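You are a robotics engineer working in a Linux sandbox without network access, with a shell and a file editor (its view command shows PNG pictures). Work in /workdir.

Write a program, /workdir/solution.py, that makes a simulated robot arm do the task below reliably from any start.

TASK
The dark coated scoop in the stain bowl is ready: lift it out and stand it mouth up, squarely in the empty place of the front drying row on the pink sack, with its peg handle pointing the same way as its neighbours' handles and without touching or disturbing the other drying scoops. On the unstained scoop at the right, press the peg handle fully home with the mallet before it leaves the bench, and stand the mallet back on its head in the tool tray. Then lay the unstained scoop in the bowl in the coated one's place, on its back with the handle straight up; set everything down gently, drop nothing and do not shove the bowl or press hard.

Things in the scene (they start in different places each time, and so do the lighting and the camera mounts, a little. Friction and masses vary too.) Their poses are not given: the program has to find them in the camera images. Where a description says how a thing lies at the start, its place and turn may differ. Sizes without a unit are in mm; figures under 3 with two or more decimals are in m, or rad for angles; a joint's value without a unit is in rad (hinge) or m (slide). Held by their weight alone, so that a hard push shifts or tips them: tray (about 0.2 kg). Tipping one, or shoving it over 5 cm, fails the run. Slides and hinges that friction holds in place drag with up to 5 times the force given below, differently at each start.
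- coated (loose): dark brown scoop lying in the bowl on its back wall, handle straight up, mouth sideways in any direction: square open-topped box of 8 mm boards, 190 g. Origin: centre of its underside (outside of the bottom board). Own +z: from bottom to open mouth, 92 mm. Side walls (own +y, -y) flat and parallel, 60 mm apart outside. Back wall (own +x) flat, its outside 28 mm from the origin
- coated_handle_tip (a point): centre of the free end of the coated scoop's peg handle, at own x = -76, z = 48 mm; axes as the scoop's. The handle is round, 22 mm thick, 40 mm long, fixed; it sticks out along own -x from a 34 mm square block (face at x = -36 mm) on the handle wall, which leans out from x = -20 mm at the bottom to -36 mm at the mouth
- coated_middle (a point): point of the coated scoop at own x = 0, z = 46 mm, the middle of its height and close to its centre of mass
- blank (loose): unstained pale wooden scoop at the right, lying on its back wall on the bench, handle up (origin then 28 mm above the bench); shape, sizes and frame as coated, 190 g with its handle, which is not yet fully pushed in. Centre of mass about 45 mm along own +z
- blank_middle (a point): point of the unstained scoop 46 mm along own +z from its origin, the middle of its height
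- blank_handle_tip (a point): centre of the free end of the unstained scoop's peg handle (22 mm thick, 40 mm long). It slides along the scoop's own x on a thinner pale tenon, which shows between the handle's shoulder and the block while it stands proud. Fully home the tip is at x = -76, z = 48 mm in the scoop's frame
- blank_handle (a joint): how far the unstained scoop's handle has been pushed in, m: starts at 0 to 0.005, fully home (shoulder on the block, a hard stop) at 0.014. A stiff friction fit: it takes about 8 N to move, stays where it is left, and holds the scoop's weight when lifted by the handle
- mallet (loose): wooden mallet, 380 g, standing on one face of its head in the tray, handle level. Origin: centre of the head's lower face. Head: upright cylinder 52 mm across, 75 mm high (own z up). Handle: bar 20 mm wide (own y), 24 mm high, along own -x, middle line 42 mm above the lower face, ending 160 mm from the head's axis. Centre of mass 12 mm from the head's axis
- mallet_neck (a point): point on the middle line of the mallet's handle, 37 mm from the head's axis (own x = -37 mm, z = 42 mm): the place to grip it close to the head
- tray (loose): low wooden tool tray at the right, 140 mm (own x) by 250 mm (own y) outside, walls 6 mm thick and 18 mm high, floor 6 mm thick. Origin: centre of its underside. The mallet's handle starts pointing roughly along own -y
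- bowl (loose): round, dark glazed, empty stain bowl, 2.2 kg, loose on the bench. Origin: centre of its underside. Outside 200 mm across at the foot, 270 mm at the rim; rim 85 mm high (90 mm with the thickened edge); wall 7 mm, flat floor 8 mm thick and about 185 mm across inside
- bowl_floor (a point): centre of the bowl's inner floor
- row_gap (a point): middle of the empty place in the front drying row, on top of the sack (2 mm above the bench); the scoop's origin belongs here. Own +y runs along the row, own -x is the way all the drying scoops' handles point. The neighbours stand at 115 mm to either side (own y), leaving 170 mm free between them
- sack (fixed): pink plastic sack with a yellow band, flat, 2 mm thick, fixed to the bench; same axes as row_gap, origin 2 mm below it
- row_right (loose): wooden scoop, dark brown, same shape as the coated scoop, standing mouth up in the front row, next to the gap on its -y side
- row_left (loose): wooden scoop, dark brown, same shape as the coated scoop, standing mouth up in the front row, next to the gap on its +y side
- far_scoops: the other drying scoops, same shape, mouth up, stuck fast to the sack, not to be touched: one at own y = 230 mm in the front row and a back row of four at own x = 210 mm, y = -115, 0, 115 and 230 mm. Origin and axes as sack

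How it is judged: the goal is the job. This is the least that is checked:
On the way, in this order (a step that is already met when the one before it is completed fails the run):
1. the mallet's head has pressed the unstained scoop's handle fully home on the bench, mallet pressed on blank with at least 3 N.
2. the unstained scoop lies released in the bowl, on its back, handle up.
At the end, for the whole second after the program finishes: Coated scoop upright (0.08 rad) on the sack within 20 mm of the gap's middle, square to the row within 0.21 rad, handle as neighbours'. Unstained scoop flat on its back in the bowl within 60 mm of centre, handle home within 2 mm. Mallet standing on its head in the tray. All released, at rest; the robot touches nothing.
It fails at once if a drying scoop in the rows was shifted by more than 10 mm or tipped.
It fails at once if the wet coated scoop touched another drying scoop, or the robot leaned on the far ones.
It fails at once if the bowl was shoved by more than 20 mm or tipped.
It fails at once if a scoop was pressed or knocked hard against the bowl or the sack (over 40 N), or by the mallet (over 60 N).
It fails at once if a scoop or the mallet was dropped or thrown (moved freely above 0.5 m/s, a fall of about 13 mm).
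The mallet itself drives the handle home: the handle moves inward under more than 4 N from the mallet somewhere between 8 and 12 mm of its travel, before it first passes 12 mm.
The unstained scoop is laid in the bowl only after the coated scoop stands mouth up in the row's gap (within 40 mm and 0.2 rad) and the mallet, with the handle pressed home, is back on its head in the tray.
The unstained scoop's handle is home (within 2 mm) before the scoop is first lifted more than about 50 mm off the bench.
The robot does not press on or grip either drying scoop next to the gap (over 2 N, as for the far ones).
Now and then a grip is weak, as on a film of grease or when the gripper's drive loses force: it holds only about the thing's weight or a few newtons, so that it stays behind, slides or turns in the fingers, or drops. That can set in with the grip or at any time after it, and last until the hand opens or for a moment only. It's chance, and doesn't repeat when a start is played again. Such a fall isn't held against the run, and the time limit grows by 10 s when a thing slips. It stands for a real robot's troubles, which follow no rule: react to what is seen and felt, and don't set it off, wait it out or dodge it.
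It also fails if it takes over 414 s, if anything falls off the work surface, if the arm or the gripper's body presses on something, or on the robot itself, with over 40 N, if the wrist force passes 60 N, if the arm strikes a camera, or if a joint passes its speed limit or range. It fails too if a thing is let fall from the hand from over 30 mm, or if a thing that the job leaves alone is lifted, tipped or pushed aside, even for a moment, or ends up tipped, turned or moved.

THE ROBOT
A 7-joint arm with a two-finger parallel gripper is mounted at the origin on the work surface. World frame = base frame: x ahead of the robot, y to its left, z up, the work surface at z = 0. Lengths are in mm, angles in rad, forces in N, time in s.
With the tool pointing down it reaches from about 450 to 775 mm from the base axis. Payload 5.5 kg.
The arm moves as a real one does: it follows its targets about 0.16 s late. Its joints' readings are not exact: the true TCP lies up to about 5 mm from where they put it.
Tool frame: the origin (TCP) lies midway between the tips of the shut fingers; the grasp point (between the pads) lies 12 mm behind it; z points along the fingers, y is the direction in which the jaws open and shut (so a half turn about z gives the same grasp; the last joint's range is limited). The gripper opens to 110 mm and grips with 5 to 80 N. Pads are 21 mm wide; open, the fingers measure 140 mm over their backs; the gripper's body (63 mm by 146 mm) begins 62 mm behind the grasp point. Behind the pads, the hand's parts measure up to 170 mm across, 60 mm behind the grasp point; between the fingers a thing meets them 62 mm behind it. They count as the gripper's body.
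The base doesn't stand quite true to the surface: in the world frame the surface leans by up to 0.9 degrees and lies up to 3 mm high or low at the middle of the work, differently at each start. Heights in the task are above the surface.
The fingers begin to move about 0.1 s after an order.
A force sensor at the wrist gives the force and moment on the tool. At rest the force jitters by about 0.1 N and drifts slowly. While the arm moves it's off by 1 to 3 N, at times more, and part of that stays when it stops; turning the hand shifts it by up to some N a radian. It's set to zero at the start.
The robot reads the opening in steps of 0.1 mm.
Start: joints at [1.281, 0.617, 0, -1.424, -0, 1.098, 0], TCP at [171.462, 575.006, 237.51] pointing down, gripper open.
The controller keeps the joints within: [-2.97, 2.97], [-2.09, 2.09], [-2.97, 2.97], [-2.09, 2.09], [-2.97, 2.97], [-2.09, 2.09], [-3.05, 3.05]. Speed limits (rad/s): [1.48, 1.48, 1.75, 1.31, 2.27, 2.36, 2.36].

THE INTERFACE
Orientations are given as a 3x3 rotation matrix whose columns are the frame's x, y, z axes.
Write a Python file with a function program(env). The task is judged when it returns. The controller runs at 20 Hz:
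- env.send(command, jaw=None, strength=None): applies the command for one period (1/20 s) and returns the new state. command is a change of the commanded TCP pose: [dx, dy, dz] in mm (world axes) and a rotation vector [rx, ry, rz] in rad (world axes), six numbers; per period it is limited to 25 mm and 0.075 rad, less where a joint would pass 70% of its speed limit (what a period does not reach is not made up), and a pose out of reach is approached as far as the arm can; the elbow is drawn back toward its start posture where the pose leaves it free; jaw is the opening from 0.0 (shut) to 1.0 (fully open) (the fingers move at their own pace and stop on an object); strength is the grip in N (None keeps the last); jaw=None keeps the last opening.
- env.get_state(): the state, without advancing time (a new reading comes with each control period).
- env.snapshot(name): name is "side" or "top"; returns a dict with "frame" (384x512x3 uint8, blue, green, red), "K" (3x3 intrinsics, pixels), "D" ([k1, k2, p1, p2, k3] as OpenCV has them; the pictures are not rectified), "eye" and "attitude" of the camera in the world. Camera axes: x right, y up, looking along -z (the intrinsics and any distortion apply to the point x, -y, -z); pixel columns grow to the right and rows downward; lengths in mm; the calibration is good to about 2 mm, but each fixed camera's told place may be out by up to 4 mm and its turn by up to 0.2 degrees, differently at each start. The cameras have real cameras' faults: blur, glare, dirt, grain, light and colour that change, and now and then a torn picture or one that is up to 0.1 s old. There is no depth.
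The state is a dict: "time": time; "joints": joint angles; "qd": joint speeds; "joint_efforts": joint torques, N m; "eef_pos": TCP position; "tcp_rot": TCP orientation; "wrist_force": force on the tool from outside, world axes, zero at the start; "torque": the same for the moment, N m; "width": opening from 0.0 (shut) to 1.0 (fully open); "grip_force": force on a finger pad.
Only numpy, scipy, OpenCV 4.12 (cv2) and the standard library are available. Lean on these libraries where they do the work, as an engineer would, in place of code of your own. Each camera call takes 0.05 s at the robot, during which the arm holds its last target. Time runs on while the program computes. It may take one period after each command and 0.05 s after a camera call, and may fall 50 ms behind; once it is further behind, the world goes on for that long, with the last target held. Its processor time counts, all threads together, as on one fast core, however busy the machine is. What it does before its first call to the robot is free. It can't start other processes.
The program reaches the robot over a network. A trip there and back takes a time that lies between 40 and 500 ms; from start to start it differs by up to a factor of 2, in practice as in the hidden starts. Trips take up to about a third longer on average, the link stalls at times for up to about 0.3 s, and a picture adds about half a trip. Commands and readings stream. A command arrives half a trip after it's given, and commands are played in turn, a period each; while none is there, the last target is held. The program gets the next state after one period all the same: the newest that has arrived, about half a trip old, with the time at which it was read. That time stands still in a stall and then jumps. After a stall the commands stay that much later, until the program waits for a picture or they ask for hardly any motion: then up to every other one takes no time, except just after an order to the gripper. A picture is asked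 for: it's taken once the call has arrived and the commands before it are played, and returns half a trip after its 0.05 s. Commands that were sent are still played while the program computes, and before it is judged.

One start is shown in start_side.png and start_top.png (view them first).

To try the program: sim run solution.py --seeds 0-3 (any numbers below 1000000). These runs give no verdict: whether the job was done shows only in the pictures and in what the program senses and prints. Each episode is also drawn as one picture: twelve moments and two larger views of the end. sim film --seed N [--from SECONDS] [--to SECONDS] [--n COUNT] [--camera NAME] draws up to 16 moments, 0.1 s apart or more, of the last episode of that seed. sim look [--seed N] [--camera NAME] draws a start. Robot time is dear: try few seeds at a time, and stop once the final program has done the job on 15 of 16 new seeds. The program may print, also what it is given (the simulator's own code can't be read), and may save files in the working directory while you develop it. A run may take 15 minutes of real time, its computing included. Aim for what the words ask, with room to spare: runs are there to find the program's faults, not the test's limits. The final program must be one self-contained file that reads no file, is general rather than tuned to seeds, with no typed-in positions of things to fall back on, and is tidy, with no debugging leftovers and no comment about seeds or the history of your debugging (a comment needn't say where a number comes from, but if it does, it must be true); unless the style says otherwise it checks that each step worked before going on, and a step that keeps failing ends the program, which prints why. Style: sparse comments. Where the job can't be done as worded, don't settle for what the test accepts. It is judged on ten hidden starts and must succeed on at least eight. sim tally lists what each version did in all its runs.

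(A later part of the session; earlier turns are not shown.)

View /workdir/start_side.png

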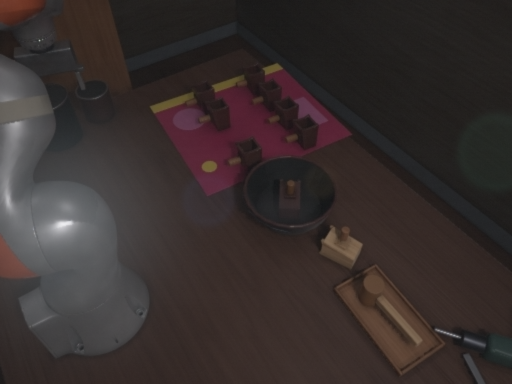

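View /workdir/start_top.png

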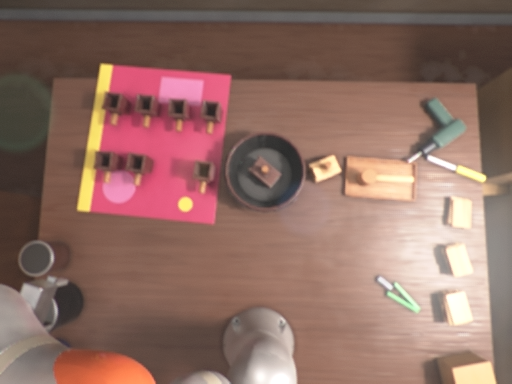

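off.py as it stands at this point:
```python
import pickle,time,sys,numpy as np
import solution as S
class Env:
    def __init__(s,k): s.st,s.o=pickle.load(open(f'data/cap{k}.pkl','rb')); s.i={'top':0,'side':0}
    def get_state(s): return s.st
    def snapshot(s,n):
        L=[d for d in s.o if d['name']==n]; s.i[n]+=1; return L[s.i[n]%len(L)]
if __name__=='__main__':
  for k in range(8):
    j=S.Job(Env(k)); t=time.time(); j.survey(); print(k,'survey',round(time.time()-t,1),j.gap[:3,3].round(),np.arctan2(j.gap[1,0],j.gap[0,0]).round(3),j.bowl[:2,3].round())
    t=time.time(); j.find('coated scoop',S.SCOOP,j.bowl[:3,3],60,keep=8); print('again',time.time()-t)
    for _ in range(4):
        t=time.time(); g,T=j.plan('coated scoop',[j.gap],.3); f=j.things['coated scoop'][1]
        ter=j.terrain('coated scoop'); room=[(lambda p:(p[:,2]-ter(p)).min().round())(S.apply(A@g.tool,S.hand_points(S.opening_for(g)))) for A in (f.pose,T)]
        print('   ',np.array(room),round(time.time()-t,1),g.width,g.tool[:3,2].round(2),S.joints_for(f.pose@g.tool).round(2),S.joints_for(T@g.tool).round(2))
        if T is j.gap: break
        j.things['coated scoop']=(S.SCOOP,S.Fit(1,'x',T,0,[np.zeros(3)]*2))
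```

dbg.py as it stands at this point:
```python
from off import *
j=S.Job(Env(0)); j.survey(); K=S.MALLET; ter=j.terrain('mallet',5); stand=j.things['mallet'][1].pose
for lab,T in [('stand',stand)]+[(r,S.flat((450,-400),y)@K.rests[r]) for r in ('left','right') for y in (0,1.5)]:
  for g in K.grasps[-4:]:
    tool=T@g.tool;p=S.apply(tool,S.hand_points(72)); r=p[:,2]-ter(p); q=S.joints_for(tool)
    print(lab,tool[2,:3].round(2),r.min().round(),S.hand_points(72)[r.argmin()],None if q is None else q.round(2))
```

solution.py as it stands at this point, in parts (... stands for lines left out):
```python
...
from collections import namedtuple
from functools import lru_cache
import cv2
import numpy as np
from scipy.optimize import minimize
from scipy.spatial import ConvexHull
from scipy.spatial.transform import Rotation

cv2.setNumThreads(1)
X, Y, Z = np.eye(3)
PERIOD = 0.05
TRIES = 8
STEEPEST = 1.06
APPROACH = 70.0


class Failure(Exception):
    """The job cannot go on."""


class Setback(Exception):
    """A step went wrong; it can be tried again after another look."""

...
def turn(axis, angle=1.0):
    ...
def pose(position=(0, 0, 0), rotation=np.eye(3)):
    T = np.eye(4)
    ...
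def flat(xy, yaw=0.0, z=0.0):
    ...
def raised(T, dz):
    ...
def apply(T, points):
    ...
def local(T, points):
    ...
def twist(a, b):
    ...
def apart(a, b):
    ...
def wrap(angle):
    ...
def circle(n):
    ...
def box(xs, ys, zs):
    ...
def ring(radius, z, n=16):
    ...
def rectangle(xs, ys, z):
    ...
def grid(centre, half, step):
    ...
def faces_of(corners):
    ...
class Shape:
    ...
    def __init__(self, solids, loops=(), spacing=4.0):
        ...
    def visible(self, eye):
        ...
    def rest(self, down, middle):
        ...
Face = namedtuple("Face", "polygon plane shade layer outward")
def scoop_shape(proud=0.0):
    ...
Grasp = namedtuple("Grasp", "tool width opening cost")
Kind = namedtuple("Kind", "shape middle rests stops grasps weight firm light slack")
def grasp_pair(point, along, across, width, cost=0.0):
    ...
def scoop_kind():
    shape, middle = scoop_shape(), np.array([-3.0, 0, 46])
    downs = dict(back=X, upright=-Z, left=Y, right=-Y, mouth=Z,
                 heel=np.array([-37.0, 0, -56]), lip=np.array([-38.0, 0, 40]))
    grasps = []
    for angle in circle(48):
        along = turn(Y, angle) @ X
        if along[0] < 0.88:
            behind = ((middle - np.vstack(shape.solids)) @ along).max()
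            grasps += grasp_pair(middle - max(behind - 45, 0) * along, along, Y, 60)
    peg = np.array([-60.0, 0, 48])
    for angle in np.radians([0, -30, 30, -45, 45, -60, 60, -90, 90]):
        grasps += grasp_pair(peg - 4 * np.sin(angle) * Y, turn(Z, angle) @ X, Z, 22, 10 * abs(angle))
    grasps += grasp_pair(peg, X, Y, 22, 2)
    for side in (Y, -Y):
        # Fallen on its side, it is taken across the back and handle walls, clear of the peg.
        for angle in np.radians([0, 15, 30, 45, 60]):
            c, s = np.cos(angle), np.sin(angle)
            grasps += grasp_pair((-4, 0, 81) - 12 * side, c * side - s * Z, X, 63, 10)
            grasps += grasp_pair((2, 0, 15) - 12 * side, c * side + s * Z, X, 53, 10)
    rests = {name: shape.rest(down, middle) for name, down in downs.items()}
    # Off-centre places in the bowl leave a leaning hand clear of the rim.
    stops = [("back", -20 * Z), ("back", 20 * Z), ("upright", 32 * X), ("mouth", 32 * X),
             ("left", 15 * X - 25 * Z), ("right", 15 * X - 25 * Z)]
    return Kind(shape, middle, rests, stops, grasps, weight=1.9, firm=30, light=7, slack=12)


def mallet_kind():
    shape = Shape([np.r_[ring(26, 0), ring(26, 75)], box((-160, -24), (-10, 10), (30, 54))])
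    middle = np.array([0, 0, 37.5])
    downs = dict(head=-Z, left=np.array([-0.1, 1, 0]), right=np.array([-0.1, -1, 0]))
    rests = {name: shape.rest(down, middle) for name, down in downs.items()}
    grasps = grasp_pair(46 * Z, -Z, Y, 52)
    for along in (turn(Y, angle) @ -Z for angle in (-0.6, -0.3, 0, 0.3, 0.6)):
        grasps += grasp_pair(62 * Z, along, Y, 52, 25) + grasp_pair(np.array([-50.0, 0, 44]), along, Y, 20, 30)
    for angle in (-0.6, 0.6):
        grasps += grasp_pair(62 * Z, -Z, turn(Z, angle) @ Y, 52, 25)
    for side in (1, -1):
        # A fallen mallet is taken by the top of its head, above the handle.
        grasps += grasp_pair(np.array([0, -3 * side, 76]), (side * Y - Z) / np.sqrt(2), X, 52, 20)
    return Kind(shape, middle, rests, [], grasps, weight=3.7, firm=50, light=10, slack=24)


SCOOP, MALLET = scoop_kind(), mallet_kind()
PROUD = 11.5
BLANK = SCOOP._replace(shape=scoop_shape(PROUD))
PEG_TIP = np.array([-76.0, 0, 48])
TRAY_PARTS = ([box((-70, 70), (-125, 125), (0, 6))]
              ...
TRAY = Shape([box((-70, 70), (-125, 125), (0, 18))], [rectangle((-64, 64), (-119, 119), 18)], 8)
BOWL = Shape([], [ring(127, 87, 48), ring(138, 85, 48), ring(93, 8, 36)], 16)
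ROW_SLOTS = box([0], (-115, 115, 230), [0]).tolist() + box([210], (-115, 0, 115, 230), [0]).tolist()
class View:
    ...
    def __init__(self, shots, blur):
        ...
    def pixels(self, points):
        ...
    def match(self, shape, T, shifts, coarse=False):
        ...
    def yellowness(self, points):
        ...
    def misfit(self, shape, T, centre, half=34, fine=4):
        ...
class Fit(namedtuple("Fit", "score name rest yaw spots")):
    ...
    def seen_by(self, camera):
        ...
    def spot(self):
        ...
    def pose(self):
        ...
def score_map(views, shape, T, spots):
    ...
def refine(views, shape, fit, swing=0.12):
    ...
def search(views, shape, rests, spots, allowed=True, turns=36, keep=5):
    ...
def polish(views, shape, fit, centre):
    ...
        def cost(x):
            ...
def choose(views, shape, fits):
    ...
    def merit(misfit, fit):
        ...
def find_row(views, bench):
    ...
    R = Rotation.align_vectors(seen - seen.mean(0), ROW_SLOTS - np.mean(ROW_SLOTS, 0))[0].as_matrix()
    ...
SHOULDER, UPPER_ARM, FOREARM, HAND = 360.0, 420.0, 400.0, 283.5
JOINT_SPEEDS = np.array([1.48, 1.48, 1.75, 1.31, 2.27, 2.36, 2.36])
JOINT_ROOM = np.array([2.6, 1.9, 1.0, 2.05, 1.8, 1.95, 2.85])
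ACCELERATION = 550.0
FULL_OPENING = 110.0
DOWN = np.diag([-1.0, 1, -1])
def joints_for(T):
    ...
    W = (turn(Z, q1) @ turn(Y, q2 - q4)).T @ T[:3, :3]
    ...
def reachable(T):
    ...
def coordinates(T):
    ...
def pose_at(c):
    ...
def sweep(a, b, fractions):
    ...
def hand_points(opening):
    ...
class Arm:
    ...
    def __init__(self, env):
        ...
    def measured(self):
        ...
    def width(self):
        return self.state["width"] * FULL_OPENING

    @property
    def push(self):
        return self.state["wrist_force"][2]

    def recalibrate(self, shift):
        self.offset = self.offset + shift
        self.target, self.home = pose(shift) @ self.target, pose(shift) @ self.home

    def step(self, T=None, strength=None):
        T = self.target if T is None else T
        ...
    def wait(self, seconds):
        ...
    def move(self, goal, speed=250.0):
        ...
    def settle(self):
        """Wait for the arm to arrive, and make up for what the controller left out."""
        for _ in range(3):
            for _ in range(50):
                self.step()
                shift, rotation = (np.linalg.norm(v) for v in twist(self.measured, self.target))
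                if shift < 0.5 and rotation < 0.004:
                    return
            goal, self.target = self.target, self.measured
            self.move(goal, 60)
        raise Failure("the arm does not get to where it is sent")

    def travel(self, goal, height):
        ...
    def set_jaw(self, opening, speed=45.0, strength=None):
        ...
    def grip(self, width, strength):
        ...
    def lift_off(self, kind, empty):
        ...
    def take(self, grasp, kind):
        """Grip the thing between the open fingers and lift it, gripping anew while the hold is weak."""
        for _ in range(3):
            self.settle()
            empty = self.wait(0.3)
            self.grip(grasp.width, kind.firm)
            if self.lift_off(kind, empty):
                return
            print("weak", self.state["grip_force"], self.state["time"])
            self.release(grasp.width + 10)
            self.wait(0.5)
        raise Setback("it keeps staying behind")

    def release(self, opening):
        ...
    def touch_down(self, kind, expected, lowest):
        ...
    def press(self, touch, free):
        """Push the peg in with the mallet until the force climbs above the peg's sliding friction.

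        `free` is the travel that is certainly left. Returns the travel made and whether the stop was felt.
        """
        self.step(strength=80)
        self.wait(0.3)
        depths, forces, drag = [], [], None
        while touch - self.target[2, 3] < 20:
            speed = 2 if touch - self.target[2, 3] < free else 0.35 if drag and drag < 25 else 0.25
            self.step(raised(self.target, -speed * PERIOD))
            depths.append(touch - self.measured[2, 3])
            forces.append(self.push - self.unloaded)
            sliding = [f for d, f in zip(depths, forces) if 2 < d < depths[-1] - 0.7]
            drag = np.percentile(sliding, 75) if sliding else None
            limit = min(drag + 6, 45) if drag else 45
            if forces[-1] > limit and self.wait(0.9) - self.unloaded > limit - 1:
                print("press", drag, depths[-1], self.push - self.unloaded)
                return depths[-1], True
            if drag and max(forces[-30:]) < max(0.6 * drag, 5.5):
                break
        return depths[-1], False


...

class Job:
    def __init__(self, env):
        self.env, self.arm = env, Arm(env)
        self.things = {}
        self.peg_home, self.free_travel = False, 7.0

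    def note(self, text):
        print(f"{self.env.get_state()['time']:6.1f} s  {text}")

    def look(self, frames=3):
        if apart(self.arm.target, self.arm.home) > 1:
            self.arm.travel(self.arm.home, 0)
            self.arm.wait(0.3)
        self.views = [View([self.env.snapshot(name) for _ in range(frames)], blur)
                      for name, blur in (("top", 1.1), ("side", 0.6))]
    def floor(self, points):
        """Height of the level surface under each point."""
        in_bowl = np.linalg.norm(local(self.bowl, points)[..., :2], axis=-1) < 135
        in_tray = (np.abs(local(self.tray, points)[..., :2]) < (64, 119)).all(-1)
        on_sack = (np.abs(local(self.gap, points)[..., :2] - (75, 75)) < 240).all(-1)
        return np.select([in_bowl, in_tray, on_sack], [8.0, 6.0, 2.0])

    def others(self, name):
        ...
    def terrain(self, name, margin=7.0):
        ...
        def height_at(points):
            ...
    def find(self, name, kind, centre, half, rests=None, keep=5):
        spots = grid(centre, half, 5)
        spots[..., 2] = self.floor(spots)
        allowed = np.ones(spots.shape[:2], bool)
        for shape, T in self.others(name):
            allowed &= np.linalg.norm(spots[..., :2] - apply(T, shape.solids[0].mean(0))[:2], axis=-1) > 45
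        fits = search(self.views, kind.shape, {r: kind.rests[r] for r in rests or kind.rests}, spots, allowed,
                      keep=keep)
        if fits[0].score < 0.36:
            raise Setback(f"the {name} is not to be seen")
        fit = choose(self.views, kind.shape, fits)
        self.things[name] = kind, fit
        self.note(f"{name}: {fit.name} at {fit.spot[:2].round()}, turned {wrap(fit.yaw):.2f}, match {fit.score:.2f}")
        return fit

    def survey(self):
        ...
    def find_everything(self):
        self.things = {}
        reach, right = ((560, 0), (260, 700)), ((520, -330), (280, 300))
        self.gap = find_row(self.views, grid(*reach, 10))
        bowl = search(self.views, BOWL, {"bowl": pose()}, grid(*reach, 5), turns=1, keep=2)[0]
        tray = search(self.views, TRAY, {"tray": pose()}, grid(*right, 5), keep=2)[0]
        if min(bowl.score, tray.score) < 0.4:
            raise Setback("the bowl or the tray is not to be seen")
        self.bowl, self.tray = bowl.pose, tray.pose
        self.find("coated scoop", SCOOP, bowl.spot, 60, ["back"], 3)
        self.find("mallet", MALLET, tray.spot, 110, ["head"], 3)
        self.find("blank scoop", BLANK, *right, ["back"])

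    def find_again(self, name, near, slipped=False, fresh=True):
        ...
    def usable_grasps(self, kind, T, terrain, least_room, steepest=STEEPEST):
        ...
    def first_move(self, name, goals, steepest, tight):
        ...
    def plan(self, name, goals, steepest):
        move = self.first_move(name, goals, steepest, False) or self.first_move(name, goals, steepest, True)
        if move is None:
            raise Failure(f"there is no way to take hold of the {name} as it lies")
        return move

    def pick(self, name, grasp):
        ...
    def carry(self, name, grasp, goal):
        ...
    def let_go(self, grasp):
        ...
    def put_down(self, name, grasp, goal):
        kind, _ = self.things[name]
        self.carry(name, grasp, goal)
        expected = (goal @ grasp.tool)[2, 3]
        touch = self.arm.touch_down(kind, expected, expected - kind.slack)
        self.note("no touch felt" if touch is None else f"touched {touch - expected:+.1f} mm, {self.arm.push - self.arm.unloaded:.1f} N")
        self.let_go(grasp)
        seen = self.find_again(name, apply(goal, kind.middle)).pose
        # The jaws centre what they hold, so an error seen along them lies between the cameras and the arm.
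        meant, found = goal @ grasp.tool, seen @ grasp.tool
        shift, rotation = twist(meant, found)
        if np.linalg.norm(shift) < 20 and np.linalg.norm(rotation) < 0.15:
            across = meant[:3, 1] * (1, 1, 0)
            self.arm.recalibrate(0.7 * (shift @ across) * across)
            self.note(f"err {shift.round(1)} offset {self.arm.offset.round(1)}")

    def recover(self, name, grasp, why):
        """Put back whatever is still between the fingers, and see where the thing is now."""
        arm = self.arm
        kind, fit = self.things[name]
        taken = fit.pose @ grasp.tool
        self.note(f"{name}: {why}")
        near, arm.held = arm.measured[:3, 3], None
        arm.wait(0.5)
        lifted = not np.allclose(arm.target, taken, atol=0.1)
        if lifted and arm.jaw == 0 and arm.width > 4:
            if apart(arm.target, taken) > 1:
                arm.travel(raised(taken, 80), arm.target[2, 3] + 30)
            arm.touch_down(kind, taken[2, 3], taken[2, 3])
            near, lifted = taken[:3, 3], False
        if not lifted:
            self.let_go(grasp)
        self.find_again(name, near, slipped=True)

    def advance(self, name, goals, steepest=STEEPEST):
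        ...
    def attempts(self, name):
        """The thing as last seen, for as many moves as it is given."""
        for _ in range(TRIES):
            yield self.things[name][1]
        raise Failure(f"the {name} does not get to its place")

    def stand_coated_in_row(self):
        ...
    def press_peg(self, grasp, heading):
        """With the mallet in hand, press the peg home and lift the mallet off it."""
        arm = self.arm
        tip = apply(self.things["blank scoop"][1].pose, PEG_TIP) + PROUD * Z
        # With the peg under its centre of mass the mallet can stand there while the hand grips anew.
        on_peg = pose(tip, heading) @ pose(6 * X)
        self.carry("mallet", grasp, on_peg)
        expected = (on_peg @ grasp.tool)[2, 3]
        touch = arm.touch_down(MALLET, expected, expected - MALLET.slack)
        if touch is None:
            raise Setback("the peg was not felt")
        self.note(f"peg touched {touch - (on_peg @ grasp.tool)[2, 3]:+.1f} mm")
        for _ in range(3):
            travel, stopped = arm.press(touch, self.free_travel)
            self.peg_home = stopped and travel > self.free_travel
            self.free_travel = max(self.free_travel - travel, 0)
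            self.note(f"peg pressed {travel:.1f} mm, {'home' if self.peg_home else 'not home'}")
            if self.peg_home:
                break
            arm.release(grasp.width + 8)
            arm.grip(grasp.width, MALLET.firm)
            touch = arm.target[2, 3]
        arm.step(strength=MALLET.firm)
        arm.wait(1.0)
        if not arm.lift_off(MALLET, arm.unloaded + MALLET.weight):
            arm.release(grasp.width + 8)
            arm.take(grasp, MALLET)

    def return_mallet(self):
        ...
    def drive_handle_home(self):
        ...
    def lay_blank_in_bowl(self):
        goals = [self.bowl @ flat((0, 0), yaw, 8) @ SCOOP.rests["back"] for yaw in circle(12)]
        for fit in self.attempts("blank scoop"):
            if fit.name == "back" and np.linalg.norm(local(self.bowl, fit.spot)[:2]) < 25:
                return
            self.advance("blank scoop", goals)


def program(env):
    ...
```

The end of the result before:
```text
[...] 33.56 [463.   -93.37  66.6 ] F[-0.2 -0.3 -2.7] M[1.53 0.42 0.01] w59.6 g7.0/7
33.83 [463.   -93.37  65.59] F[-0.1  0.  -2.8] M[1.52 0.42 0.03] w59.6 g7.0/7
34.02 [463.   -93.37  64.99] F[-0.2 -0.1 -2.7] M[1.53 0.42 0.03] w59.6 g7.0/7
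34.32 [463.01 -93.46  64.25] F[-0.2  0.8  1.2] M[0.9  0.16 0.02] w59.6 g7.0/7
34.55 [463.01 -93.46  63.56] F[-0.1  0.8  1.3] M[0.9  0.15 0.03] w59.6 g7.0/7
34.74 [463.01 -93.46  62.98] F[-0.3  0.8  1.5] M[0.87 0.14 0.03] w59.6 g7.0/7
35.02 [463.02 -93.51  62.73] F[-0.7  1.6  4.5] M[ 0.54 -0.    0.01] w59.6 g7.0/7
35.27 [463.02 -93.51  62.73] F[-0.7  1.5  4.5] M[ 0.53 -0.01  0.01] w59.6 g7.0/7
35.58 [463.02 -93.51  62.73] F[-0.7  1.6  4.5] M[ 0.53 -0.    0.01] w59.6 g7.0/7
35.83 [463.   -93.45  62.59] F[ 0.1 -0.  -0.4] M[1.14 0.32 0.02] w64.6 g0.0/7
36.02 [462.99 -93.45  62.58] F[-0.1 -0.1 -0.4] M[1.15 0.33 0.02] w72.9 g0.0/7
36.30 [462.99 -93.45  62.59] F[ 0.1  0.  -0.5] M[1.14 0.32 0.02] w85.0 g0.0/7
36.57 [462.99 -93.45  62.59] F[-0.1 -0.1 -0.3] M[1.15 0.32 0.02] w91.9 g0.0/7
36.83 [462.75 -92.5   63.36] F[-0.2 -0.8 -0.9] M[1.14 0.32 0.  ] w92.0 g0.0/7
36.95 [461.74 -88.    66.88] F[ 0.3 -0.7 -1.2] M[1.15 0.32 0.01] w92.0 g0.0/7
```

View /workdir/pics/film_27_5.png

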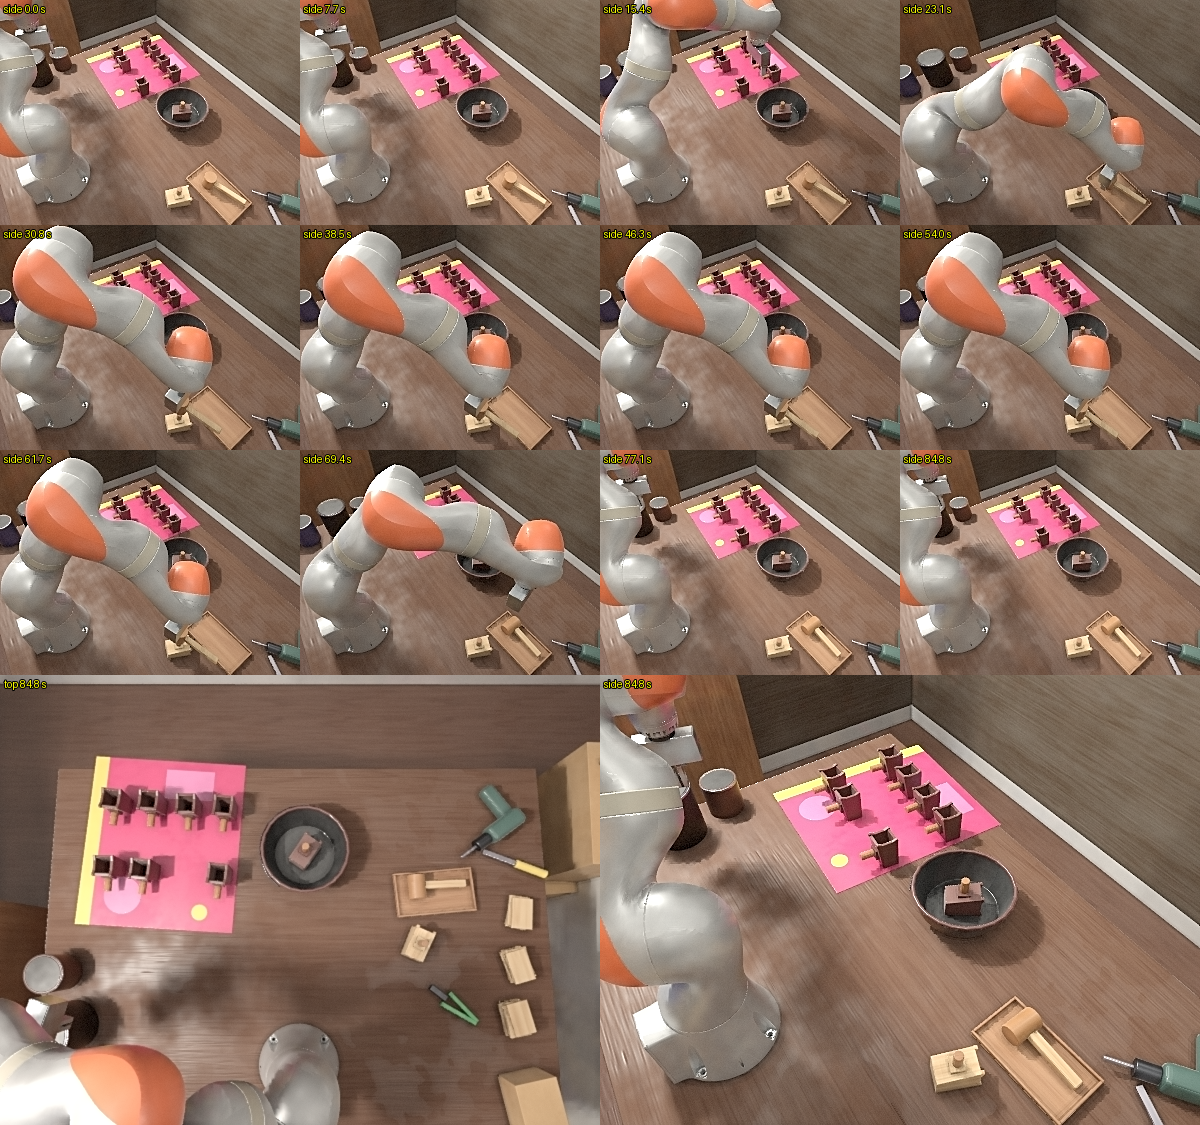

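```bash
cd /workdir; python3 - <<'E'
s=open('solution.py').read()
def rep(a,b):
    global s
    assert s.count(a)==1,(s.count(a),a); s=s.replace(a,b)
rep('''    stops = [("back", -20 * Z), ("back", 20 * Z), ("upright", 32 * X), ("mouth", 32 * X),
             ("left", 15 * X - 25 * Z), ("right", 15 * X - 25 * Z)]
''','''    stops = [("back", -20 * Z), ("back", 20 * Z)] + [(r, 32 * X) for r in ("upright", "mouth", "left", "right")]
''')
open('solution.py','w').write(s)
E
cat > dbg.py <<'E'
from off import *
from multiprocessing import Pool
def run(k):
    rng=np.random.default_rng(k); j=S.Job(Env(k)); j.note=lambda t:None; j.survey(); del j.things['coated scoop']
    stand=j.things['mallet'][1].pose; K=S.MALLET; ter=j.terrain('mallet',1); o=[]
    goals=[T for T in [j.tray@S.flat((0,30),y,6) for y in S.circle(16)] if j.terrain('mallet')(S.apply(T,K.shape.points)).max()<25]
    for rep in range(10):
        while 1:
            u=rng.uniform(); p=u*stand[:3,3]+(1-u)*j.things['blank scoop'][1].spot+rng.uniform(-60,60,3); p[2]=j.floor(p); yaw=np.arctan2(stand[1,0],stand[0,0])+rng.normal()*.4
            pts=S.apply(S.Fit(1,'left',K.rests['left'],yaw,[p,p]).pose,K.shape.points)
            if (np.where(ter(pts)>8.5,ter(pts),0)<=pts[:,2]+1).all(): break
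        r=''
        for rest in ('left','right'):
            j.things['mallet']=(K,S.Fit(1,rest,K.rests[rest],yaw,[p,p]))
            try: j.plan('mallet',goals,1.06); r+='1'
            except S.Failure: r+='x'
        o.append(r)
    return o
for o in Pool(4).map(run,range(8)): print(o)
E
OMP_NUM_THREADS=1 python3 dbg.py
```

```text
['1x', 'xx', '1x', 'xx', 'xx', '1x', '1x', 'xx', 'xx', '1x']
['xx', 'xx', 'xx', 'xx', 'xx', 'xx', 'xx', 'xx', 'xx', 'xx']
['xx', 'xx', 'xx', 'xx', 'xx', 'xx', 'xx', 'xx', 'xx', 'xx']
['xx', 'xx', 'xx', 'xx', 'xx', 'xx', 'xx', 'xx', 'xx', 'xx']
['xx', 'xx', 'xx', 'xx', 'xx', 'xx', 'xx', 'xx', 'xx', 'xx']
['xx', 'xx', 'xx', 'xx', 'xx', 'xx', 'xx', 'xx', 'xx', 'xx']
['xx', '1x', 'xx', 'xx', 'xx', 'xx', 'xx', 'xx', 'xx', 'xx']
['xx', 'xx', 'xx', 'xx', 'xx', 'xx', 'xx', 'xx', 'xx', 'xx']
```

```bash
cd /workdir; python3 - <<'E'
s=open('solution.py').read()
def rep(a,b):
    global s
    assert s.count(a)==1,(s.count(a),a); s=s.replace(a,b)
def between(a,b,new):
    global s
    i=s.index(a); j=s.index(b,i); s=s[:i]+new+s[j:]
between("    for side in (1, -1):\n        # A fallen","    return Kind(shape, middle, rests, [], ","")
rep('''            print("weak", self.state["grip_force"], self.state["time"])\n''','''            self.note("the hold is weak, gripping anew")\n''')
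rep('''                print("press", drag, depths[-1], self.push - self.unloaded)\n''','')
rep('''            self.note(f"err {shift.round(1)} offset {self.arm.offset.round(1)}")\n''','')
between("        touch = self.arm.touch_down(kind, expected","        self.let_go(grasp)\n        seen","        self.arm.touch_down(kind, expected, expected - kind.slack)\n")
between('        self.note(f"peg touched',"        for _ in range(3):\n            travel","")
between("    def note(self, text):","    def look(","")
rep("    def recalibrate(",'''    def note(self, text):
        print(f"{self.env.get_state()['time']:6.1f} s  {text}")

    def recalibrate(''')
rep("        self.things = {}\n        self.peg_home","        self.note = self.arm.note\n        self.views = self.gap = self.bowl = self.tray = None\n        self.things = {}\n        self.peg_home")
rep("(np.abs(local(self.gap, points)[..., :2] - (75, 75)) < 240).all(-1)","np.linalg.norm(local(self.gap, points), axis=-1) < 200")
rep("        reach, right = ((560, 0), (260, 700)), ((520, -330), (280, 300))\n","")
s=s.replace("*reach","*WORKSPACE").replace("*right","*RIGHT_SIDE")
rep("APPROACH = 70.0\n","APPROACH = 70.0\nWORKSPACE = (560, 0), (260, 700)  # centre and half size of the areas searched\nRIGHT_SIDE = (520, -330), (280, 300)\n")
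rep("if fits[0].score < 0.36:","if fits[0].score < (0.28 if np.max(half) < 100 else 0.36):")
rep('f"the {name} does not get to its place"','f"the {name} is still not as it should be after {TRIES} tries"')
rep('''to take hold of the {name} as it lies")''','''to take hold of the {name} as it lies ({self.things[name][1].name})")''')
rep('''        for fit in self.attempts("blank scoop"):
            if fit.name == "back" and np.linalg.norm(local(self.bowl, fit.spot)[:2]) < 25:
                return''','''        for fit in self.attempts("blank scoop"):
            off_centre = np.linalg.norm(local(self.bowl, fit.spot)[:2])
            if fit.name == "back" and off_centre < 30:
                self.note(f"the blank scoop lies {off_centre:.0f} mm from the bowl's centre")
                return''')
rep('''            self.note(f"peg pressed {travel:.1f} mm, {'home' if self.peg_home else 'not home'}")''','''            self.note(f"peg pressed {travel:.1f} mm, up to {arm.push - arm.unloaded:.0f} N: "
                      + ("home" if self.peg_home else "not home"))''')
open('solution.py','w').write(s)
E
sed -n '1,35p;140,205p' solution.py; sed -n '/- the arm/,$p' solution.py; awk 'length>120' solution.py
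```

```text
"""Stand the coated scoop in the drying row, press the blank's handle home, lay the blank in the bowl.

Lengths are in mm, angles in rad, forces in N. A pose is a 4x4 matrix.
"""
from collections import namedtuple
from functools import lru_cache

import cv2
import numpy as np
from scipy.optimize import minimize
from scipy.spatial import ConvexHull
from scipy.spatial.transform import Rotation

cv2.setNumThreads(1)
X, Y, Z = np.eye(3)
PERIOD = 0.05
TRIES = 8
STEEPEST = 1.06
APPROACH = 70.0
WORKSPACE = (560, 0), (260, 700)  # centre and half size of the areas searched
RIGHT_SIDE = (520, -330), (280, 300)


class Failure(Exception):
    """The job cannot go on."""


class Setback(Exception):
    """A step went wrong; it can be tried again after another look."""


# ---------------------------------------------------------------- geometry

def turn(axis, angle=1.0):
    return Rotation.from_rotvec(np.asarray(axis, float) * angle).as_matrix()
        R = Rotation.align_vectors([-Z], [down])[0].as_matrix()
        x, y, _ = R @ middle
        return pose((-x, -y, -(np.vstack(self.solids) @ R[2]).min()), R)


Face = namedtuple("Face", "polygon plane shade layer outward")


def scoop_shape(proud=0.0):
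    body = np.r_[box((-20, 28), (-30, 30), [0]), box((-36, 28), (-30, 30), [91])]
    ears = [box(xs, ys, (90, 97)) for xs in ((-36, -28), (20, 28)) for ys in ((-30, -22), (22, 30))]
    block = box((-36, -25), (-17, 17), (31, 65))
    peg = np.r_[ring(11, -36 - proud, 12), ring(11, -76 - proud, 12)][:, [2, 0, 1]] + (0, 0, 48)
    mouth = rectangle((-27, 20), (-22, 22), 91)
    shape = Shape([body, block, peg] + ears, [mouth])
    shape.faces.append(Face(mouth, np.r_[Z, -91], 7, 1, Z))
    for solid, layer, outward in [(body, 0, Z), (block, 3, -X), (peg, 4, -X)] + [(e, 2, Z) for e in ears]:
        for polygon, plane in faces_of(solid):
            k = np.abs(plane[:3]).argmax()
            shade = 8 + (k == 0) if solid is peg else 1 + 2 * k + (plane[k] > 0)
            shape.faces.append(Face(polygon, plane, int(shade), layer, outward))
    return shape


Grasp = namedtuple("Grasp", "tool width opening cost")
Kind = namedtuple("Kind", "shape middle rests stops grasps weight firm light slack")


def grasp_pair(point, along, across, width, cost=0.0):
    """Both half turns of a grasp, as TCP poses in the thing's frame."""
    return [Grasp(pose(point + 12 * along, np.c_[np.cross(y, along), y, along]), width, width + 32, cost)
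            for y in (across, -across)]


def scoop_kind():
    shape, middle = scoop_shape(), np.array([-3.0, 0, 46])
    downs = dict(back=X, upright=-Z, left=Y, right=-Y, mouth=Z,
                 heel=np.array([-37.0, 0, -56]), lip=np.array([-38.0, 0, 40]))
    grasps = []
    for angle in circle(48):
        along = turn(Y, angle) @ X
        if along[0] < 0.88:
            behind = ((middle - np.vstack(shape.solids)) @ along).max()
            grasps += grasp_pair(middle - max(behind - 45, 0) * along, along, Y, 60)
    peg = np.array([-60.0, 0, 48])
    for angle in np.radians([0, -30, 30, -45, 45, -60, 60, -90, 90]):
        grasps += grasp_pair(peg - 4 * np.sin(angle) * Y, turn(Z, angle) @ X, Z, 22, 10 * abs(angle))
    grasps += grasp_pair(peg, X, Y, 22, 2)
    for side in (Y, -Y):
        # Fallen on its side, it is taken across the back and handle walls, clear of the peg.
        for angle in np.radians([0, 15, 30, 45, 60]):
            c, s = np.cos(angle), np.sin(angle)
            grasps += grasp_pair((-4, 0, 81) - 12 * side, c * side - s * Z, X, 63, 10)
            grasps += grasp_pair((2, 0, 15) - 12 * side, c * side + s * Z, X, 53, 10)
    rests = {name: shape.rest(down, middle) for name, down in downs.items()}
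    # Off-centre places in the bowl leave a leaning hand clear of the rim.
    stops = [("back", -20 * Z), ("back", 20 * Z)] + [(r, 32 * X) for r in ("upright", "mouth", "left", "right")]
    return Kind(shape, middle, rests, stops, grasps, weight=1.9, firm=30, light=7, slack=12)


def mallet_kind():
    shape = Shape([np.r_[ring(26, 0), ring(26, 75)], box((-160, -24), (-10, 10), (30, 54))])
    middle = np.array([0, 0, 37.5])
    downs = dict(head=-Z, left=np.array([-0.1, 1, 0]), right=np.array([-0.1, -1, 0]))
    rests = {name: shape.rest(down, middle) for name, down in downs.items()}
    grasps = grasp_pair(46 * Z, -Z, Y, 52)
# ---------------------------------------------------------------- the arm

SHOULDER, UPPER_ARM, FOREARM, HAND = 360.0, 420.0, 400.0, 283.5
JOINT_SPEEDS = np.array([1.48, 1.48, 1.75, 1.31, 2.27, 2.36, 2.36])
JOINT_ROOM = np.array([2.6, 1.9, 1.0, 2.05, 1.8, 1.95, 2.85])
ACCELERATION = 550.0
FULL_OPENING = 110.0
DOWN = np.diag([-1.0, 1, -1])


def joints_for(T):
    """Joint angles for a TCP pose with the elbow straight up, or None where the wrist cannot get there."""
    x, y, z = T[:3, 3] - HAND * T[:3, 2] - SHOULDER * Z
    bend = (x * x + y * y + z * z - UPPER_ARM ** 2 - FOREARM ** 2) / (2 * UPPER_ARM * FOREARM)
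    if abs(bend) > 0.92:
        return None
    q1, q4 = np.arctan2(y, x), -np.arccos(bend)
    q2 = np.arctan2(np.hypot(x, y), z) + np.arctan2(FOREARM * np.sin(q4), UPPER_ARM + FOREARM * bend)
    W = (turn(Z, q1) @ turn(Y, q2 - q4)).T @ T[:3, :3]
    q5, q6, q7 = np.arctan2(W[1, 2], W[0, 2]), np.arccos(np.clip(W[2, 2], -1, 1)), np.arctan2(W[2, 1], -W[2, 0])
    return np.array([q1, q2, 0, q4, q5, q6, q7])


def reachable(T):
    q = joints_for(T)
    return q is not None and (np.abs(q) < JOINT_ROOM).all() and q[5] > 0.2


def coordinates(T):
    """Radius, bearing, height, lean (two numbers) and roll of a TCP pose; the roll follows the last joint."""
    x, y, z = T[:3, 3]
    axis = np.cross(-Z, T[:3, 2])
    lean = axis / np.sinc(np.arccos(np.clip(-T[2, 2], -1, 1)) / np.pi)
    level = turn(lean).T @ T[:3, :3] @ DOWN
    roll, q = np.arctan2(level[1, 0], level[0, 0]), joints_for(T)
    expected = np.arctan2(y, x) if q is None else q[0] - q[6] - q[4] * np.cos(q[5])
    return np.array([np.hypot(x, y), np.arctan2(y, x), z, lean[0], lean[1], expected + wrap(roll - expected)])


def pose_at(c):
    return pose((c[0] * np.cos(c[1]), c[0] * np.sin(c[1]), c[2]), turn((c[3], c[4], 0)) @ turn(Z, c[5]) @ DOWN)


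def sweep(a, b, fractions):
    """Poses on the way from a to b, going round the base."""
    ca, cb = coordinates(a), coordinates(b)
    return [pose_at(ca + f * (cb - ca)) for f in fractions]


@lru_cache
def hand_points(opening):
    """Points on the fingers, the gripper's body and the wrist, in the tool frame."""
    inner, outer = opening / 2, opening / 2 + 15
    fingers = box((-11, 11), (-outer, -inner, inner, outer), (0, -25, -50))
    wide = max(73, outer + 15)
    body = box((-32, 0, 32), np.linspace(-wide, wide, 7), np.arange(-72, -150, -11))
    return np.vstack([fingers, body] + [ring(65, z, 12) for z in (-170, -220, -280)])


class Arm:
    """The arm, with its poses in the cameras' frame: its own readings plus `offset`."""

    def __init__(self, env):
        self.env, self.state, self.offset = env, env.get_state(), np.zeros(3)
        self.home = self.target = self.measured
        self.jaw, self.held, self.unloaded = FULL_OPENING, None, 0.0

    @property
    def measured(self):
        return pose(self.state["eef_pos"] + self.offset, self.state["tcp_rot"])

    @property
    def width(self):
        return self.state["width"] * FULL_OPENING

    @property
    def push(self):
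        return self.state["wrist_force"][2]

    def note(self, text):
        print(f"{self.env.get_state()['time']:6.1f} s  {text}")

    def recalibrate(self, shift):
        self.offset = self.offset + shift
        self.target, self.home = pose(shift) @ self.target, pose(shift) @ self.home

    def step(self, T=None, strength=None):
        T = self.target if T is None else T
        self.state = self.env.send(np.concatenate(twist(self.target, T)), self.jaw / FULL_OPENING, strength)
        self.target = T
        if self.held is not None and abs(self.width - self.held) > 1.5:
            self.held = None
            raise Setback("it slipped in the fingers")

    def wait(self, seconds):
        """Hold still; returns the upward force felt."""
        felt = []
        for _ in range(round(seconds / PERIOD)):
            self.step()
            felt.append(self.push)
        return np.median(felt[-5:])

    def move(self, goal, speed=250.0):
        probes = sweep(self.target, goal, np.linspace(0, 1, 13))
        angles = [joints_for(T) for T in probes]
        if any(q is None for q in angles):
            raise Setback("the way is out of reach")
        shift, rotation = (np.linalg.norm(v) for v in twist(*probes[6:8]))
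        pace = max(np.max(np.abs(wrap(np.diff(angles, axis=0))) / (0.58 * JOINT_SPEEDS)), shift / speed, rotation)
        duration = max(1.5 * 12 * pace, np.sqrt(6 * 12 * shift / ACCELERATION), 0.3)
        u = np.linspace(0, 1, int(duration / PERIOD) + 2)[1:]
        for T in sweep(self.target, goal, u * u * (3 - 2 * u)):
            self.step(T)

    def settle(self):
        """Wait for the arm to arrive, and make up for what the controller left out."""
        for _ in range(3):
            for _ in range(50):
                self.step()
                shift, rotation = (np.linalg.norm(v) for v in twist(self.measured, self.target))
                if shift < 0.5 and rotation < 0.004:
                    return
            goal, self.target = self.target, self.measured
            self.move(goal, 60)
        raise Failure("the arm does not get to where it is sent")

    def travel(self, goal, height):
        """Up, across at the given TCP height, and down."""
        height = max(height, self.target[2, 3], goal[2, 3])
        for T in (raised(self.target, height - self.target[2, 3]), raised(goal, height - goal[2, 3]), goal):
            if not np.allclose(T, self.target, atol=1e-3):
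                self.move(T)

    def set_jaw(self, opening, speed=45.0, strength=None):
        for self.jaw in np.linspace(self.jaw, opening, int(abs(opening - self.jaw) / speed / PERIOD) + 2)[1:]:
            self.step(strength=strength)

    def grip(self, width, strength):
        self.set_jaw(width - 6, strength=strength)
        self.jaw = 0.0
        self.wait(1.1)
        if abs(self.width - width) > 3:
            raise Setback(f"the fingers closed to {self.width:.1f} mm, not {width} mm")
        self.held = self.width

    def lift_off(self, kind, empty):
        """Lift the gripped thing a little; True if it came along, else it is back where it was.

        A thing that stayed behind still rests on its support, and pushes back when the hand dips.
        """
        start = self.target
        if self.state["grip_force"] < 0.85 * kind.firm:
            return False
        self.move(raised(start, 8), 30)
        self.settle()
        lifted = self.wait(0.3)
        self.move(raised(start, 7.5))
        dipped = self.wait(1.0)
        if (empty - lifted > 0.4 * kind.weight and dipped - lifted < 0.4 * kind.weight
                and self.state["grip_force"] > 0.85 * kind.firm):
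            return True
        self.step(strength=kind.light)
        self.move(start, 4)
        return False

    def take(self, grasp, kind):
        """Grip the thing between the open fingers and lift it, gripping anew while the hold is weak."""
        for _ in range(3):
            self.settle()
            empty = self.wait(0.3)
            self.grip(grasp.width, kind.firm)
            if self.lift_off(kind, empty):
                return
            self.note("the hold is weak, gripping anew")
            self.release(grasp.width + 10)
            self.wait(0.5)
        raise Setback("it keeps staying behind")

    def release(self, opening):
        self.held, self.jaw = None, max(self.jaw, self.width - 2)
        self.set_jaw(opening)
        self.wait(0.3)

    def touch_down(self, kind, expected, lowest):
        """Lower the held thing until it rests; returns the TCP height of the touch, if one was felt.

        The arm is stiff and its readings come late, so the grip is eased: the thing slides in the
        fingers before it is pressed hard. One that has slipped may be caught askew, and is lowered slowly.
        """
        askew = self.held is None
        self.settle()
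        self.step(strength=kind.light)
        self.unloaded = self.wait(0.4)
        while self.target[2, 3] > lowest:
            above, height = self.target[2, 3] - expected, self.measured[2, 3]
            speed = np.interp(above, (45, 55), (1.2, 9)) if askew else np.interp(above, (6, 14), (3, 9))
            self.step(raised(self.target, -speed * PERIOD))
            # Well above its place, a light touch is only a corner of a thing that has turned in the fingers.
            enough = 0.7 * kind.weight if above < 9 or askew else kind.weight + 3
            if self.push - self.unloaded > enough and self.wait(0.9) - self.unloaded > enough:
                return height
        self.wait(0.9)
        return None

    def press(self, touch, free):
        """Push the peg in with the mallet until the force climbs above the peg's sliding friction.

        `free` is the travel that is certainly left. Returns the travel made and whether the stop was felt.
        """
        self.step(strength=80)
        self.wait(0.3)
        depths, forces, drag = [], [], None
        while touch - self.target[2, 3] < 20:
            speed = 2 if touch - self.target[2, 3] < free else 0.35 if drag and drag < 25 else 0.25
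            self.step(raised(self.target, -speed * PERIOD))
            depths.append(touch - self.measured[2, 3])
            forces.append(self.push - self.unloaded)
            sliding = [f for d, f in zip(depths, forces) if 2 < d < depths[-1] - 0.7]
            drag = np.percentile(sliding, 75) if sliding else None
            limit = min(drag + 6, 45) if drag else 45
            if forces[-1] > limit and self.wait(0.9) - self.unloaded > limit - 1:
                return depths[-1], True
            if drag and max(forces[-30:]) < max(0.6 * drag, 5.5):
                break
        return depths[-1], False


# ---------------------------------------------------------------- the job

class Job:
    def __init__(self, env):
        self.env, self.arm = env, Arm(env)
        self.note = self.arm.note
        self.views = self.gap = self.bowl = self.tray = None
        self.things = {}
        self.peg_home, self.free_travel = False, 7.0

    def look(self, frames=3):
        if apart(self.arm.target, self.arm.home) > 1:
            self.arm.travel(self.arm.home, 0)
            self.arm.wait(0.3)
        self.views = [View([self.env.snapshot(name) for _ in range(frames)], blur)
                      for name, blur in (("top", 1.1), ("side", 0.6))]

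    def floor(self, points):
        """Height of the level surface under each point."""
        in_bowl = np.linalg.norm(local(self.bowl, points)[..., :2], axis=-1) < 135
        in_tray = (np.abs(local(self.tray, points)[..., :2]) < (64, 119)).all(-1)
        on_sack = np.linalg.norm(local(self.gap, points), axis=-1) < 200
        return np.select([in_bowl, in_tray, on_sack], [8.0, 6.0, 2.0])

    def others(self, name):
        """Shapes and poses of everything that stands about, but for the named thing."""
        return ([(SCOOP.shape, self.gap @ pose(slot)) for slot in ROW_SLOTS]
                + [(kind.shape, fit.pose) for other, (kind, fit) in self.things.items() if other != name])

    def terrain(self, name, margin=7.0):
        """A function for the height of whatever lies within `margin` of each point."""
        step, origin = 2.0, np.array([0.0, -900])
        spots = grid(origin + (500, 900), (500, 900), step)
        radius = np.linalg.norm(spots[..., :2] - self.bowl[:2, 3], axis=-1)
        heights = np.float32(np.interp(radius, (92, 126, 141, 142), (8, 90, 90, 0)))
        solids = [apply(T, solid) for shape, T in self.others(name) for solid in shape.solids]
        for corners in solids + [apply(self.tray, part) for part in TRAY_PARTS]:
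            outline = cv2.convexHull(np.int32((corners[:, :2] - origin)[:, ::-1] / step))
            heights = np.maximum(heights, cv2.fillConvexPoly(np.zeros_like(heights), outline, corners[:, 2].max()))
        heights = cv2.dilate(heights, cv2.getStructuringElement(cv2.MORPH_ELLIPSE, (int(margin) | 1,) * 2))

        def height_at(points):
            i, j = np.clip(np.int32(np.round((points[:, :2] - origin) / step)), 0, np.array(heights.shape) - 1).T
            return heights[i, j]
        return height_at

    def find(self, name, kind, centre, half, rests=None, keep=5):
        spots = grid(centre, half, 5)
        spots[..., 2] = self.floor(spots)
        allowed = np.ones(spots.shape[:2], bool)
        for shape, T in self.others(name):
            allowed &= np.linalg.norm(spots[..., :2] - apply(T, shape.solids[0].mean(0))[:2], axis=-1) > 45
        fits = search(self.views, kind.shape, {r: kind.rests[r] for r in rests or kind.rests}, spots, allowed,
                      keep=keep)
        if fits[0].score < (0.28 if np.max(half) < 100 else 0.36):
            raise Setback(f"the {name} is not to be seen")
        fit = choose(self.views, kind.shape, fits)
        self.things[name] = kind, fit
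        self.note(f"{name}: {fit.name} at {fit.spot[:2].round()}, turned {wrap(fit.yaw):.2f}, match {fit.score:.2f}")
        return fit

    def survey(self):
        for _ in range(3):
            self.look(4)
            try:
                return self.find_everything()
            except Setback as why:
                self.note(why)
        raise Failure("the scene cannot be made out")

    def find_everything(self):
        self.things = {}
        self.gap = find_row(self.views, grid(*WORKSPACE, 10))
        bowl = search(self.views, BOWL, {"bowl": pose()}, grid(*WORKSPACE, 5), turns=1, keep=2)[0]
        tray = search(self.views, TRAY, {"tray": pose()}, grid(*RIGHT_SIDE, 5), keep=2)[0]
        if min(bowl.score, tray.score) < 0.4:
            raise Setback("the bowl or the tray is not to be seen")
        self.bowl, self.tray = bowl.pose, tray.pose
        self.find("coated scoop", SCOOP, bowl.spot, 60, ["back"], 3)
        self.find("mallet", MALLET, tray.spot, 110, ["head"], 3)
        self.find("blank scoop", BLANK, *RIGHT_SIDE, ["back"])

    def find_again(self, name, near, slipped=False, fresh=True):
        kind = self.things[name][0]
        for half in (220, 320) if slipped else (60, 220, 320):
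            if fresh:
                self.look()
            try:
                return self.find(name, kind, near, half, keep=8)
            except Setback as why:
                self.note(why)
                fresh = True
        raise Failure(f"the {name} is lost")

    def usable_grasps(self, kind, T, terrain, least_room, steepest=STEEPEST):
        """Merit, by index, of the grasps that the arm can make on a thing at pose T."""
        merits = {}
        for i, grasp in enumerate(kind.grasps):
            tool = T @ grasp.tool
            lean = np.arccos(np.clip(-tool[2, 2], -1, 1))
            if lean > steepest or abs(tool[2, 1]) > 0.25:
                continue
            points = apply(tool, hand_points(grasp.opening))
            room = (points[:, 2] - terrain(points)).min()
            ways = tool, tool @ pose((0, 0, -APPROACH)), raised(tool, 60)
            if room > least_room and all(map(reachable, ways)):
                merits[i] = min(room, 20) - 8 * lean - grasp.cost - 2 * max(abs(joints_for(tool)[6]) - 1.5, 0)
        return merits

    def first_move(self, name, goals, steepest, tight):
        """Grasp and set-down pose that begin the shortest way to a goal, regrasping in the bowl if need be."""
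        kind, fit = self.things[name]
        terrain, least_room = self.terrain(name), 10
        if tight:
            terrain, least_room = self.terrain(name, 5), 4
            kind = kind._replace(grasps=[g._replace(opening=g.width + 20) for g in kind.grasps])
        here = self.usable_grasps(kind, fit.pose, terrain, least_room)
        layer = [(T, self.usable_grasps(kind, T, terrain, least_room, steepest)) for T in goals]
        stops = None
        for _ in range(5):
            options = [(here[i] + merits[i] - np.linalg.norm(twist(fit.pose, T)[1]), i, T)
                       for T, merits in layer for i in merits.keys() & here.keys()]
            for _, i, T in sorted(options, key=lambda o: -o[0]):
                ends = (raised(end @ kind.grasps[i].tool, 60) for end in (fit.pose, T))
                if all(map(reachable, sweep(*ends, np.linspace(0, 1, 15)))):
                    return kind.grasps[i], T
            if stops is None:
                places = [self.bowl @ flat((0, 0), yaw, 8) @ kind.rests[rest] @ pose(aside)
                          for rest, aside in kind.stops for yaw in circle(24)]
                stops = [(T, self.usable_grasps(kind, T, terrain, least_room)) for T in places]
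            onward = {}
            for _, merits in layer:
                for i, merit in merits.items():
                    onward[i] = max(merit, onward.get(i, -np.inf))
            layer = []
            for T, merits in stops:
                ways_on = [merits[i] + onward[i] for i in merits.keys() & onward.keys()]
                if ways_on:
                    layer.append((T, {i: merit + max(ways_on) for i, merit in merits.items()}))
        return None

    def plan(self, name, goals, steepest):
        move = self.first_move(name, goals, steepest, False) or self.first_move(name, goals, steepest, True)
        if move is None:
            raise Failure(f"there is no way to take hold of the {name} as it lies ({self.things[name][1].name})")
        return move

    def pick(self, name, grasp):
        arm = self.arm
        kind, fit = self.things[name]
        tool = fit.pose @ grasp.tool
        arm.jaw = grasp.opening
        arm.travel(tool @ pose((0, 0, -APPROACH)), 200)
        arm.settle()
        arm.move(tool, 70)
        arm.take(grasp, kind)

    def carry(self, name, grasp, goal):
        """Bring the held thing to just above the goal, with room for it to have sagged in the fingers."""
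        arm, sag = self.arm, 35
        kind, _ = self.things[name]
        route = [arm.target, goal @ grasp.tool]
        if apart(goal, self.gap) < 1 and apart(arm.target, self.gap) > 150:
            # Pass in front of the neighbours rather than over them.
            via = (coordinates(route[0]) + 2 * coordinates(route[1])) / 3
            x, y, _ = apply(self.gap, (-150, -60, 0))
            via[:2] = max(np.hypot(x, y), 430), np.arctan2(y, x)
            route.insert(1, pose_at(via))
        load = np.r_[local(grasp.tool, kind.shape.points), hand_points(grasp.width)]
        terrain, height = self.terrain(name), route[-1][2, 3]
        for a, b in zip(route, route[1:]):
            for T in sweep(a, b, np.linspace(0, 1, 25)):
                points = apply(T, load)
                height = max(height, T[2, 3] + (terrain(points) - points[:, 2]).max())
        for T in route:
            arm.move(raised(T, height + sag - T[2, 3]), 180)
        arm.move(raised(route[-1], sag), 120)

    def let_go(self, grasp):
        self.arm.release(grasp.opening)
        self.arm.move(self.arm.target @ pose((0, 0, -APPROACH)), 120)

    def put_down(self, name, grasp, goal):
        kind, _ = self.things[name]
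        self.carry(name, grasp, goal)
        expected = (goal @ grasp.tool)[2, 3]
        self.arm.touch_down(kind, expected, expected - kind.slack)
        self.let_go(grasp)
        seen = self.find_again(name, apply(goal, kind.middle)).pose
        # The jaws centre what they hold, so an error seen along them lies between the cameras and the arm.
        meant, found = goal @ grasp.tool, seen @ grasp.tool
        shift, rotation = twist(meant, found)
        if np.linalg.norm(shift) < 20 and np.linalg.norm(rotation) < 0.15:
            across = meant[:3, 1] * (1, 1, 0)
            self.arm.recalibrate(0.7 * (shift @ across) * across)

    def recover(self, name, grasp, why):
        """Put back whatever is still between the fingers, and see where the thing is now."""
        arm = self.arm
        kind, fit = self.things[name]
        taken = fit.pose @ grasp.tool
        self.note(f"{name}: {why}")
        near, arm.held = arm.measured[:3, 3], None
        arm.wait(0.5)
        lifted = not np.allclose(arm.target, taken, atol=0.1)
        if lifted and arm.jaw == 0 and arm.width > 4:
            if apart(arm.target, taken) > 1:
                arm.travel(raised(taken, 80), arm.target[2, 3] + 30)
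            arm.touch_down(kind, taken[2, 3], taken[2, 3])
            near, lifted = taken[:3, 3], False
        if not lifted:
            self.let_go(grasp)
        self.find_again(name, near, slipped=True)

    def advance(self, name, goals, steepest=STEEPEST):
        """Make one move toward a goal, and see what came of it."""
        grasp, goal = self.plan(name, goals, steepest)
        try:
            self.pick(name, grasp)
            self.put_down(name, grasp, goal)
        except Setback as why:
            self.recover(name, grasp, why)

    def attempts(self, name):
        """The thing as last seen, for as many moves as it is given."""
        for _ in range(TRIES):
            yield self.things[name][1]
        raise Failure(f"the {name} is still not as it should be after {TRIES} tries")

    def stand_coated_in_row(self):
        for fit in self.attempts("coated scoop"):
            shift, rotation = twist(self.gap, fit.pose)
            if np.linalg.norm(shift) < 13 and np.linalg.norm(rotation) < 0.13:
                self.note(f"the coated scoop stands {np.linalg.norm(shift):.0f} mm from the gap's middle")
                return
            self.advance("coated scoop", [self.gap], steepest=0.3)

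    def press_peg(self, grasp, heading):
        """With the mallet in hand, press the peg home and lift the mallet off it."""
        arm = self.arm
        tip = apply(self.things["blank scoop"][1].pose, PEG_TIP) + PROUD * Z
        # With the peg under its centre of mass the mallet can stand there while the hand grips anew.
        on_peg = pose(tip, heading) @ pose(6 * X)
        self.carry("mallet", grasp, on_peg)
        expected = (on_peg @ grasp.tool)[2, 3]
        touch = arm.touch_down(MALLET, expected, expected - MALLET.slack)
        if touch is None:
            raise Setback("the peg was not felt")
        for _ in range(3):
            travel, stopped = arm.press(touch, self.free_travel)
            self.peg_home = stopped and travel > self.free_travel
            self.free_travel = max(self.free_travel - travel, 0)
            self.note(f"peg pressed {travel:.1f} mm, up to {arm.push - arm.unloaded:.0f} N: "
                      + ("home" if self.peg_home else "not home"))
            if self.peg_home:
                break
            arm.release(grasp.width + 8)
            arm.grip(grasp.width, MALLET.firm)
            touch = arm.target[2, 3]
        arm.step(strength=MALLET.firm)
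        arm.wait(1.0)
        if not arm.lift_off(MALLET, arm.unloaded + MALLET.weight):
            arm.release(grasp.width + 8)
            arm.take(grasp, MALLET)

    def return_mallet(self):
        for fit in self.attempts("mallet"):
            if fit.name == "head" and (np.abs(local(self.tray, fit.spot)[:2]) < (42, 97)).all():
                return
            terrain = self.terrain("mallet")
            goals = [self.tray @ flat((0, 30), yaw, 6) for yaw in circle(16)]
            self.advance("mallet", [T for T in goals if terrain(apply(T, MALLET.shape.points)).max() < 25])

    def drive_handle_home(self):
        for blank in self.attempts("blank scoop"):
            if self.peg_home:
                return
            if blank.name != "back":
                raise Failure("the blank scoop was knocked over before its handle was home")
            stand = self.things["mallet"][1].pose
            grasp, _ = self.plan("mallet", [stand], 0.05)
            try:
                self.pick("mallet", grasp)
                self.press_peg(grasp, stand[:3, :3])
                self.put_down("mallet", grasp, stand)
            except Setback as why:
                self.recover("mallet", grasp, why)
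            self.return_mallet()
            self.things["blank scoop"] = SCOOP if self.peg_home else BLANK, blank
            self.find_again("blank scoop", blank.spot, fresh=False)

    def lay_blank_in_bowl(self):
        goals = [self.bowl @ flat((0, 0), yaw, 8) @ SCOOP.rests["back"] for yaw in circle(12)]
        for fit in self.attempts("blank scoop"):
            off_centre = np.linalg.norm(local(self.bowl, fit.spot)[:2])
            if fit.name == "back" and off_centre < 30:
                self.note(f"the blank scoop lies {off_centre:.0f} mm from the bowl's centre")
                return
            self.advance("blank scoop", goals)


def program(env):
    job = Job(env)
    try:
        job.survey()
        job.stand_coated_in_row()
        job.drive_handle_home()
        job.lay_blank_in_bowl()
        job.note("done")
    except (Failure, Setback) as why:
        job.note(f"stopped: {why}")
```

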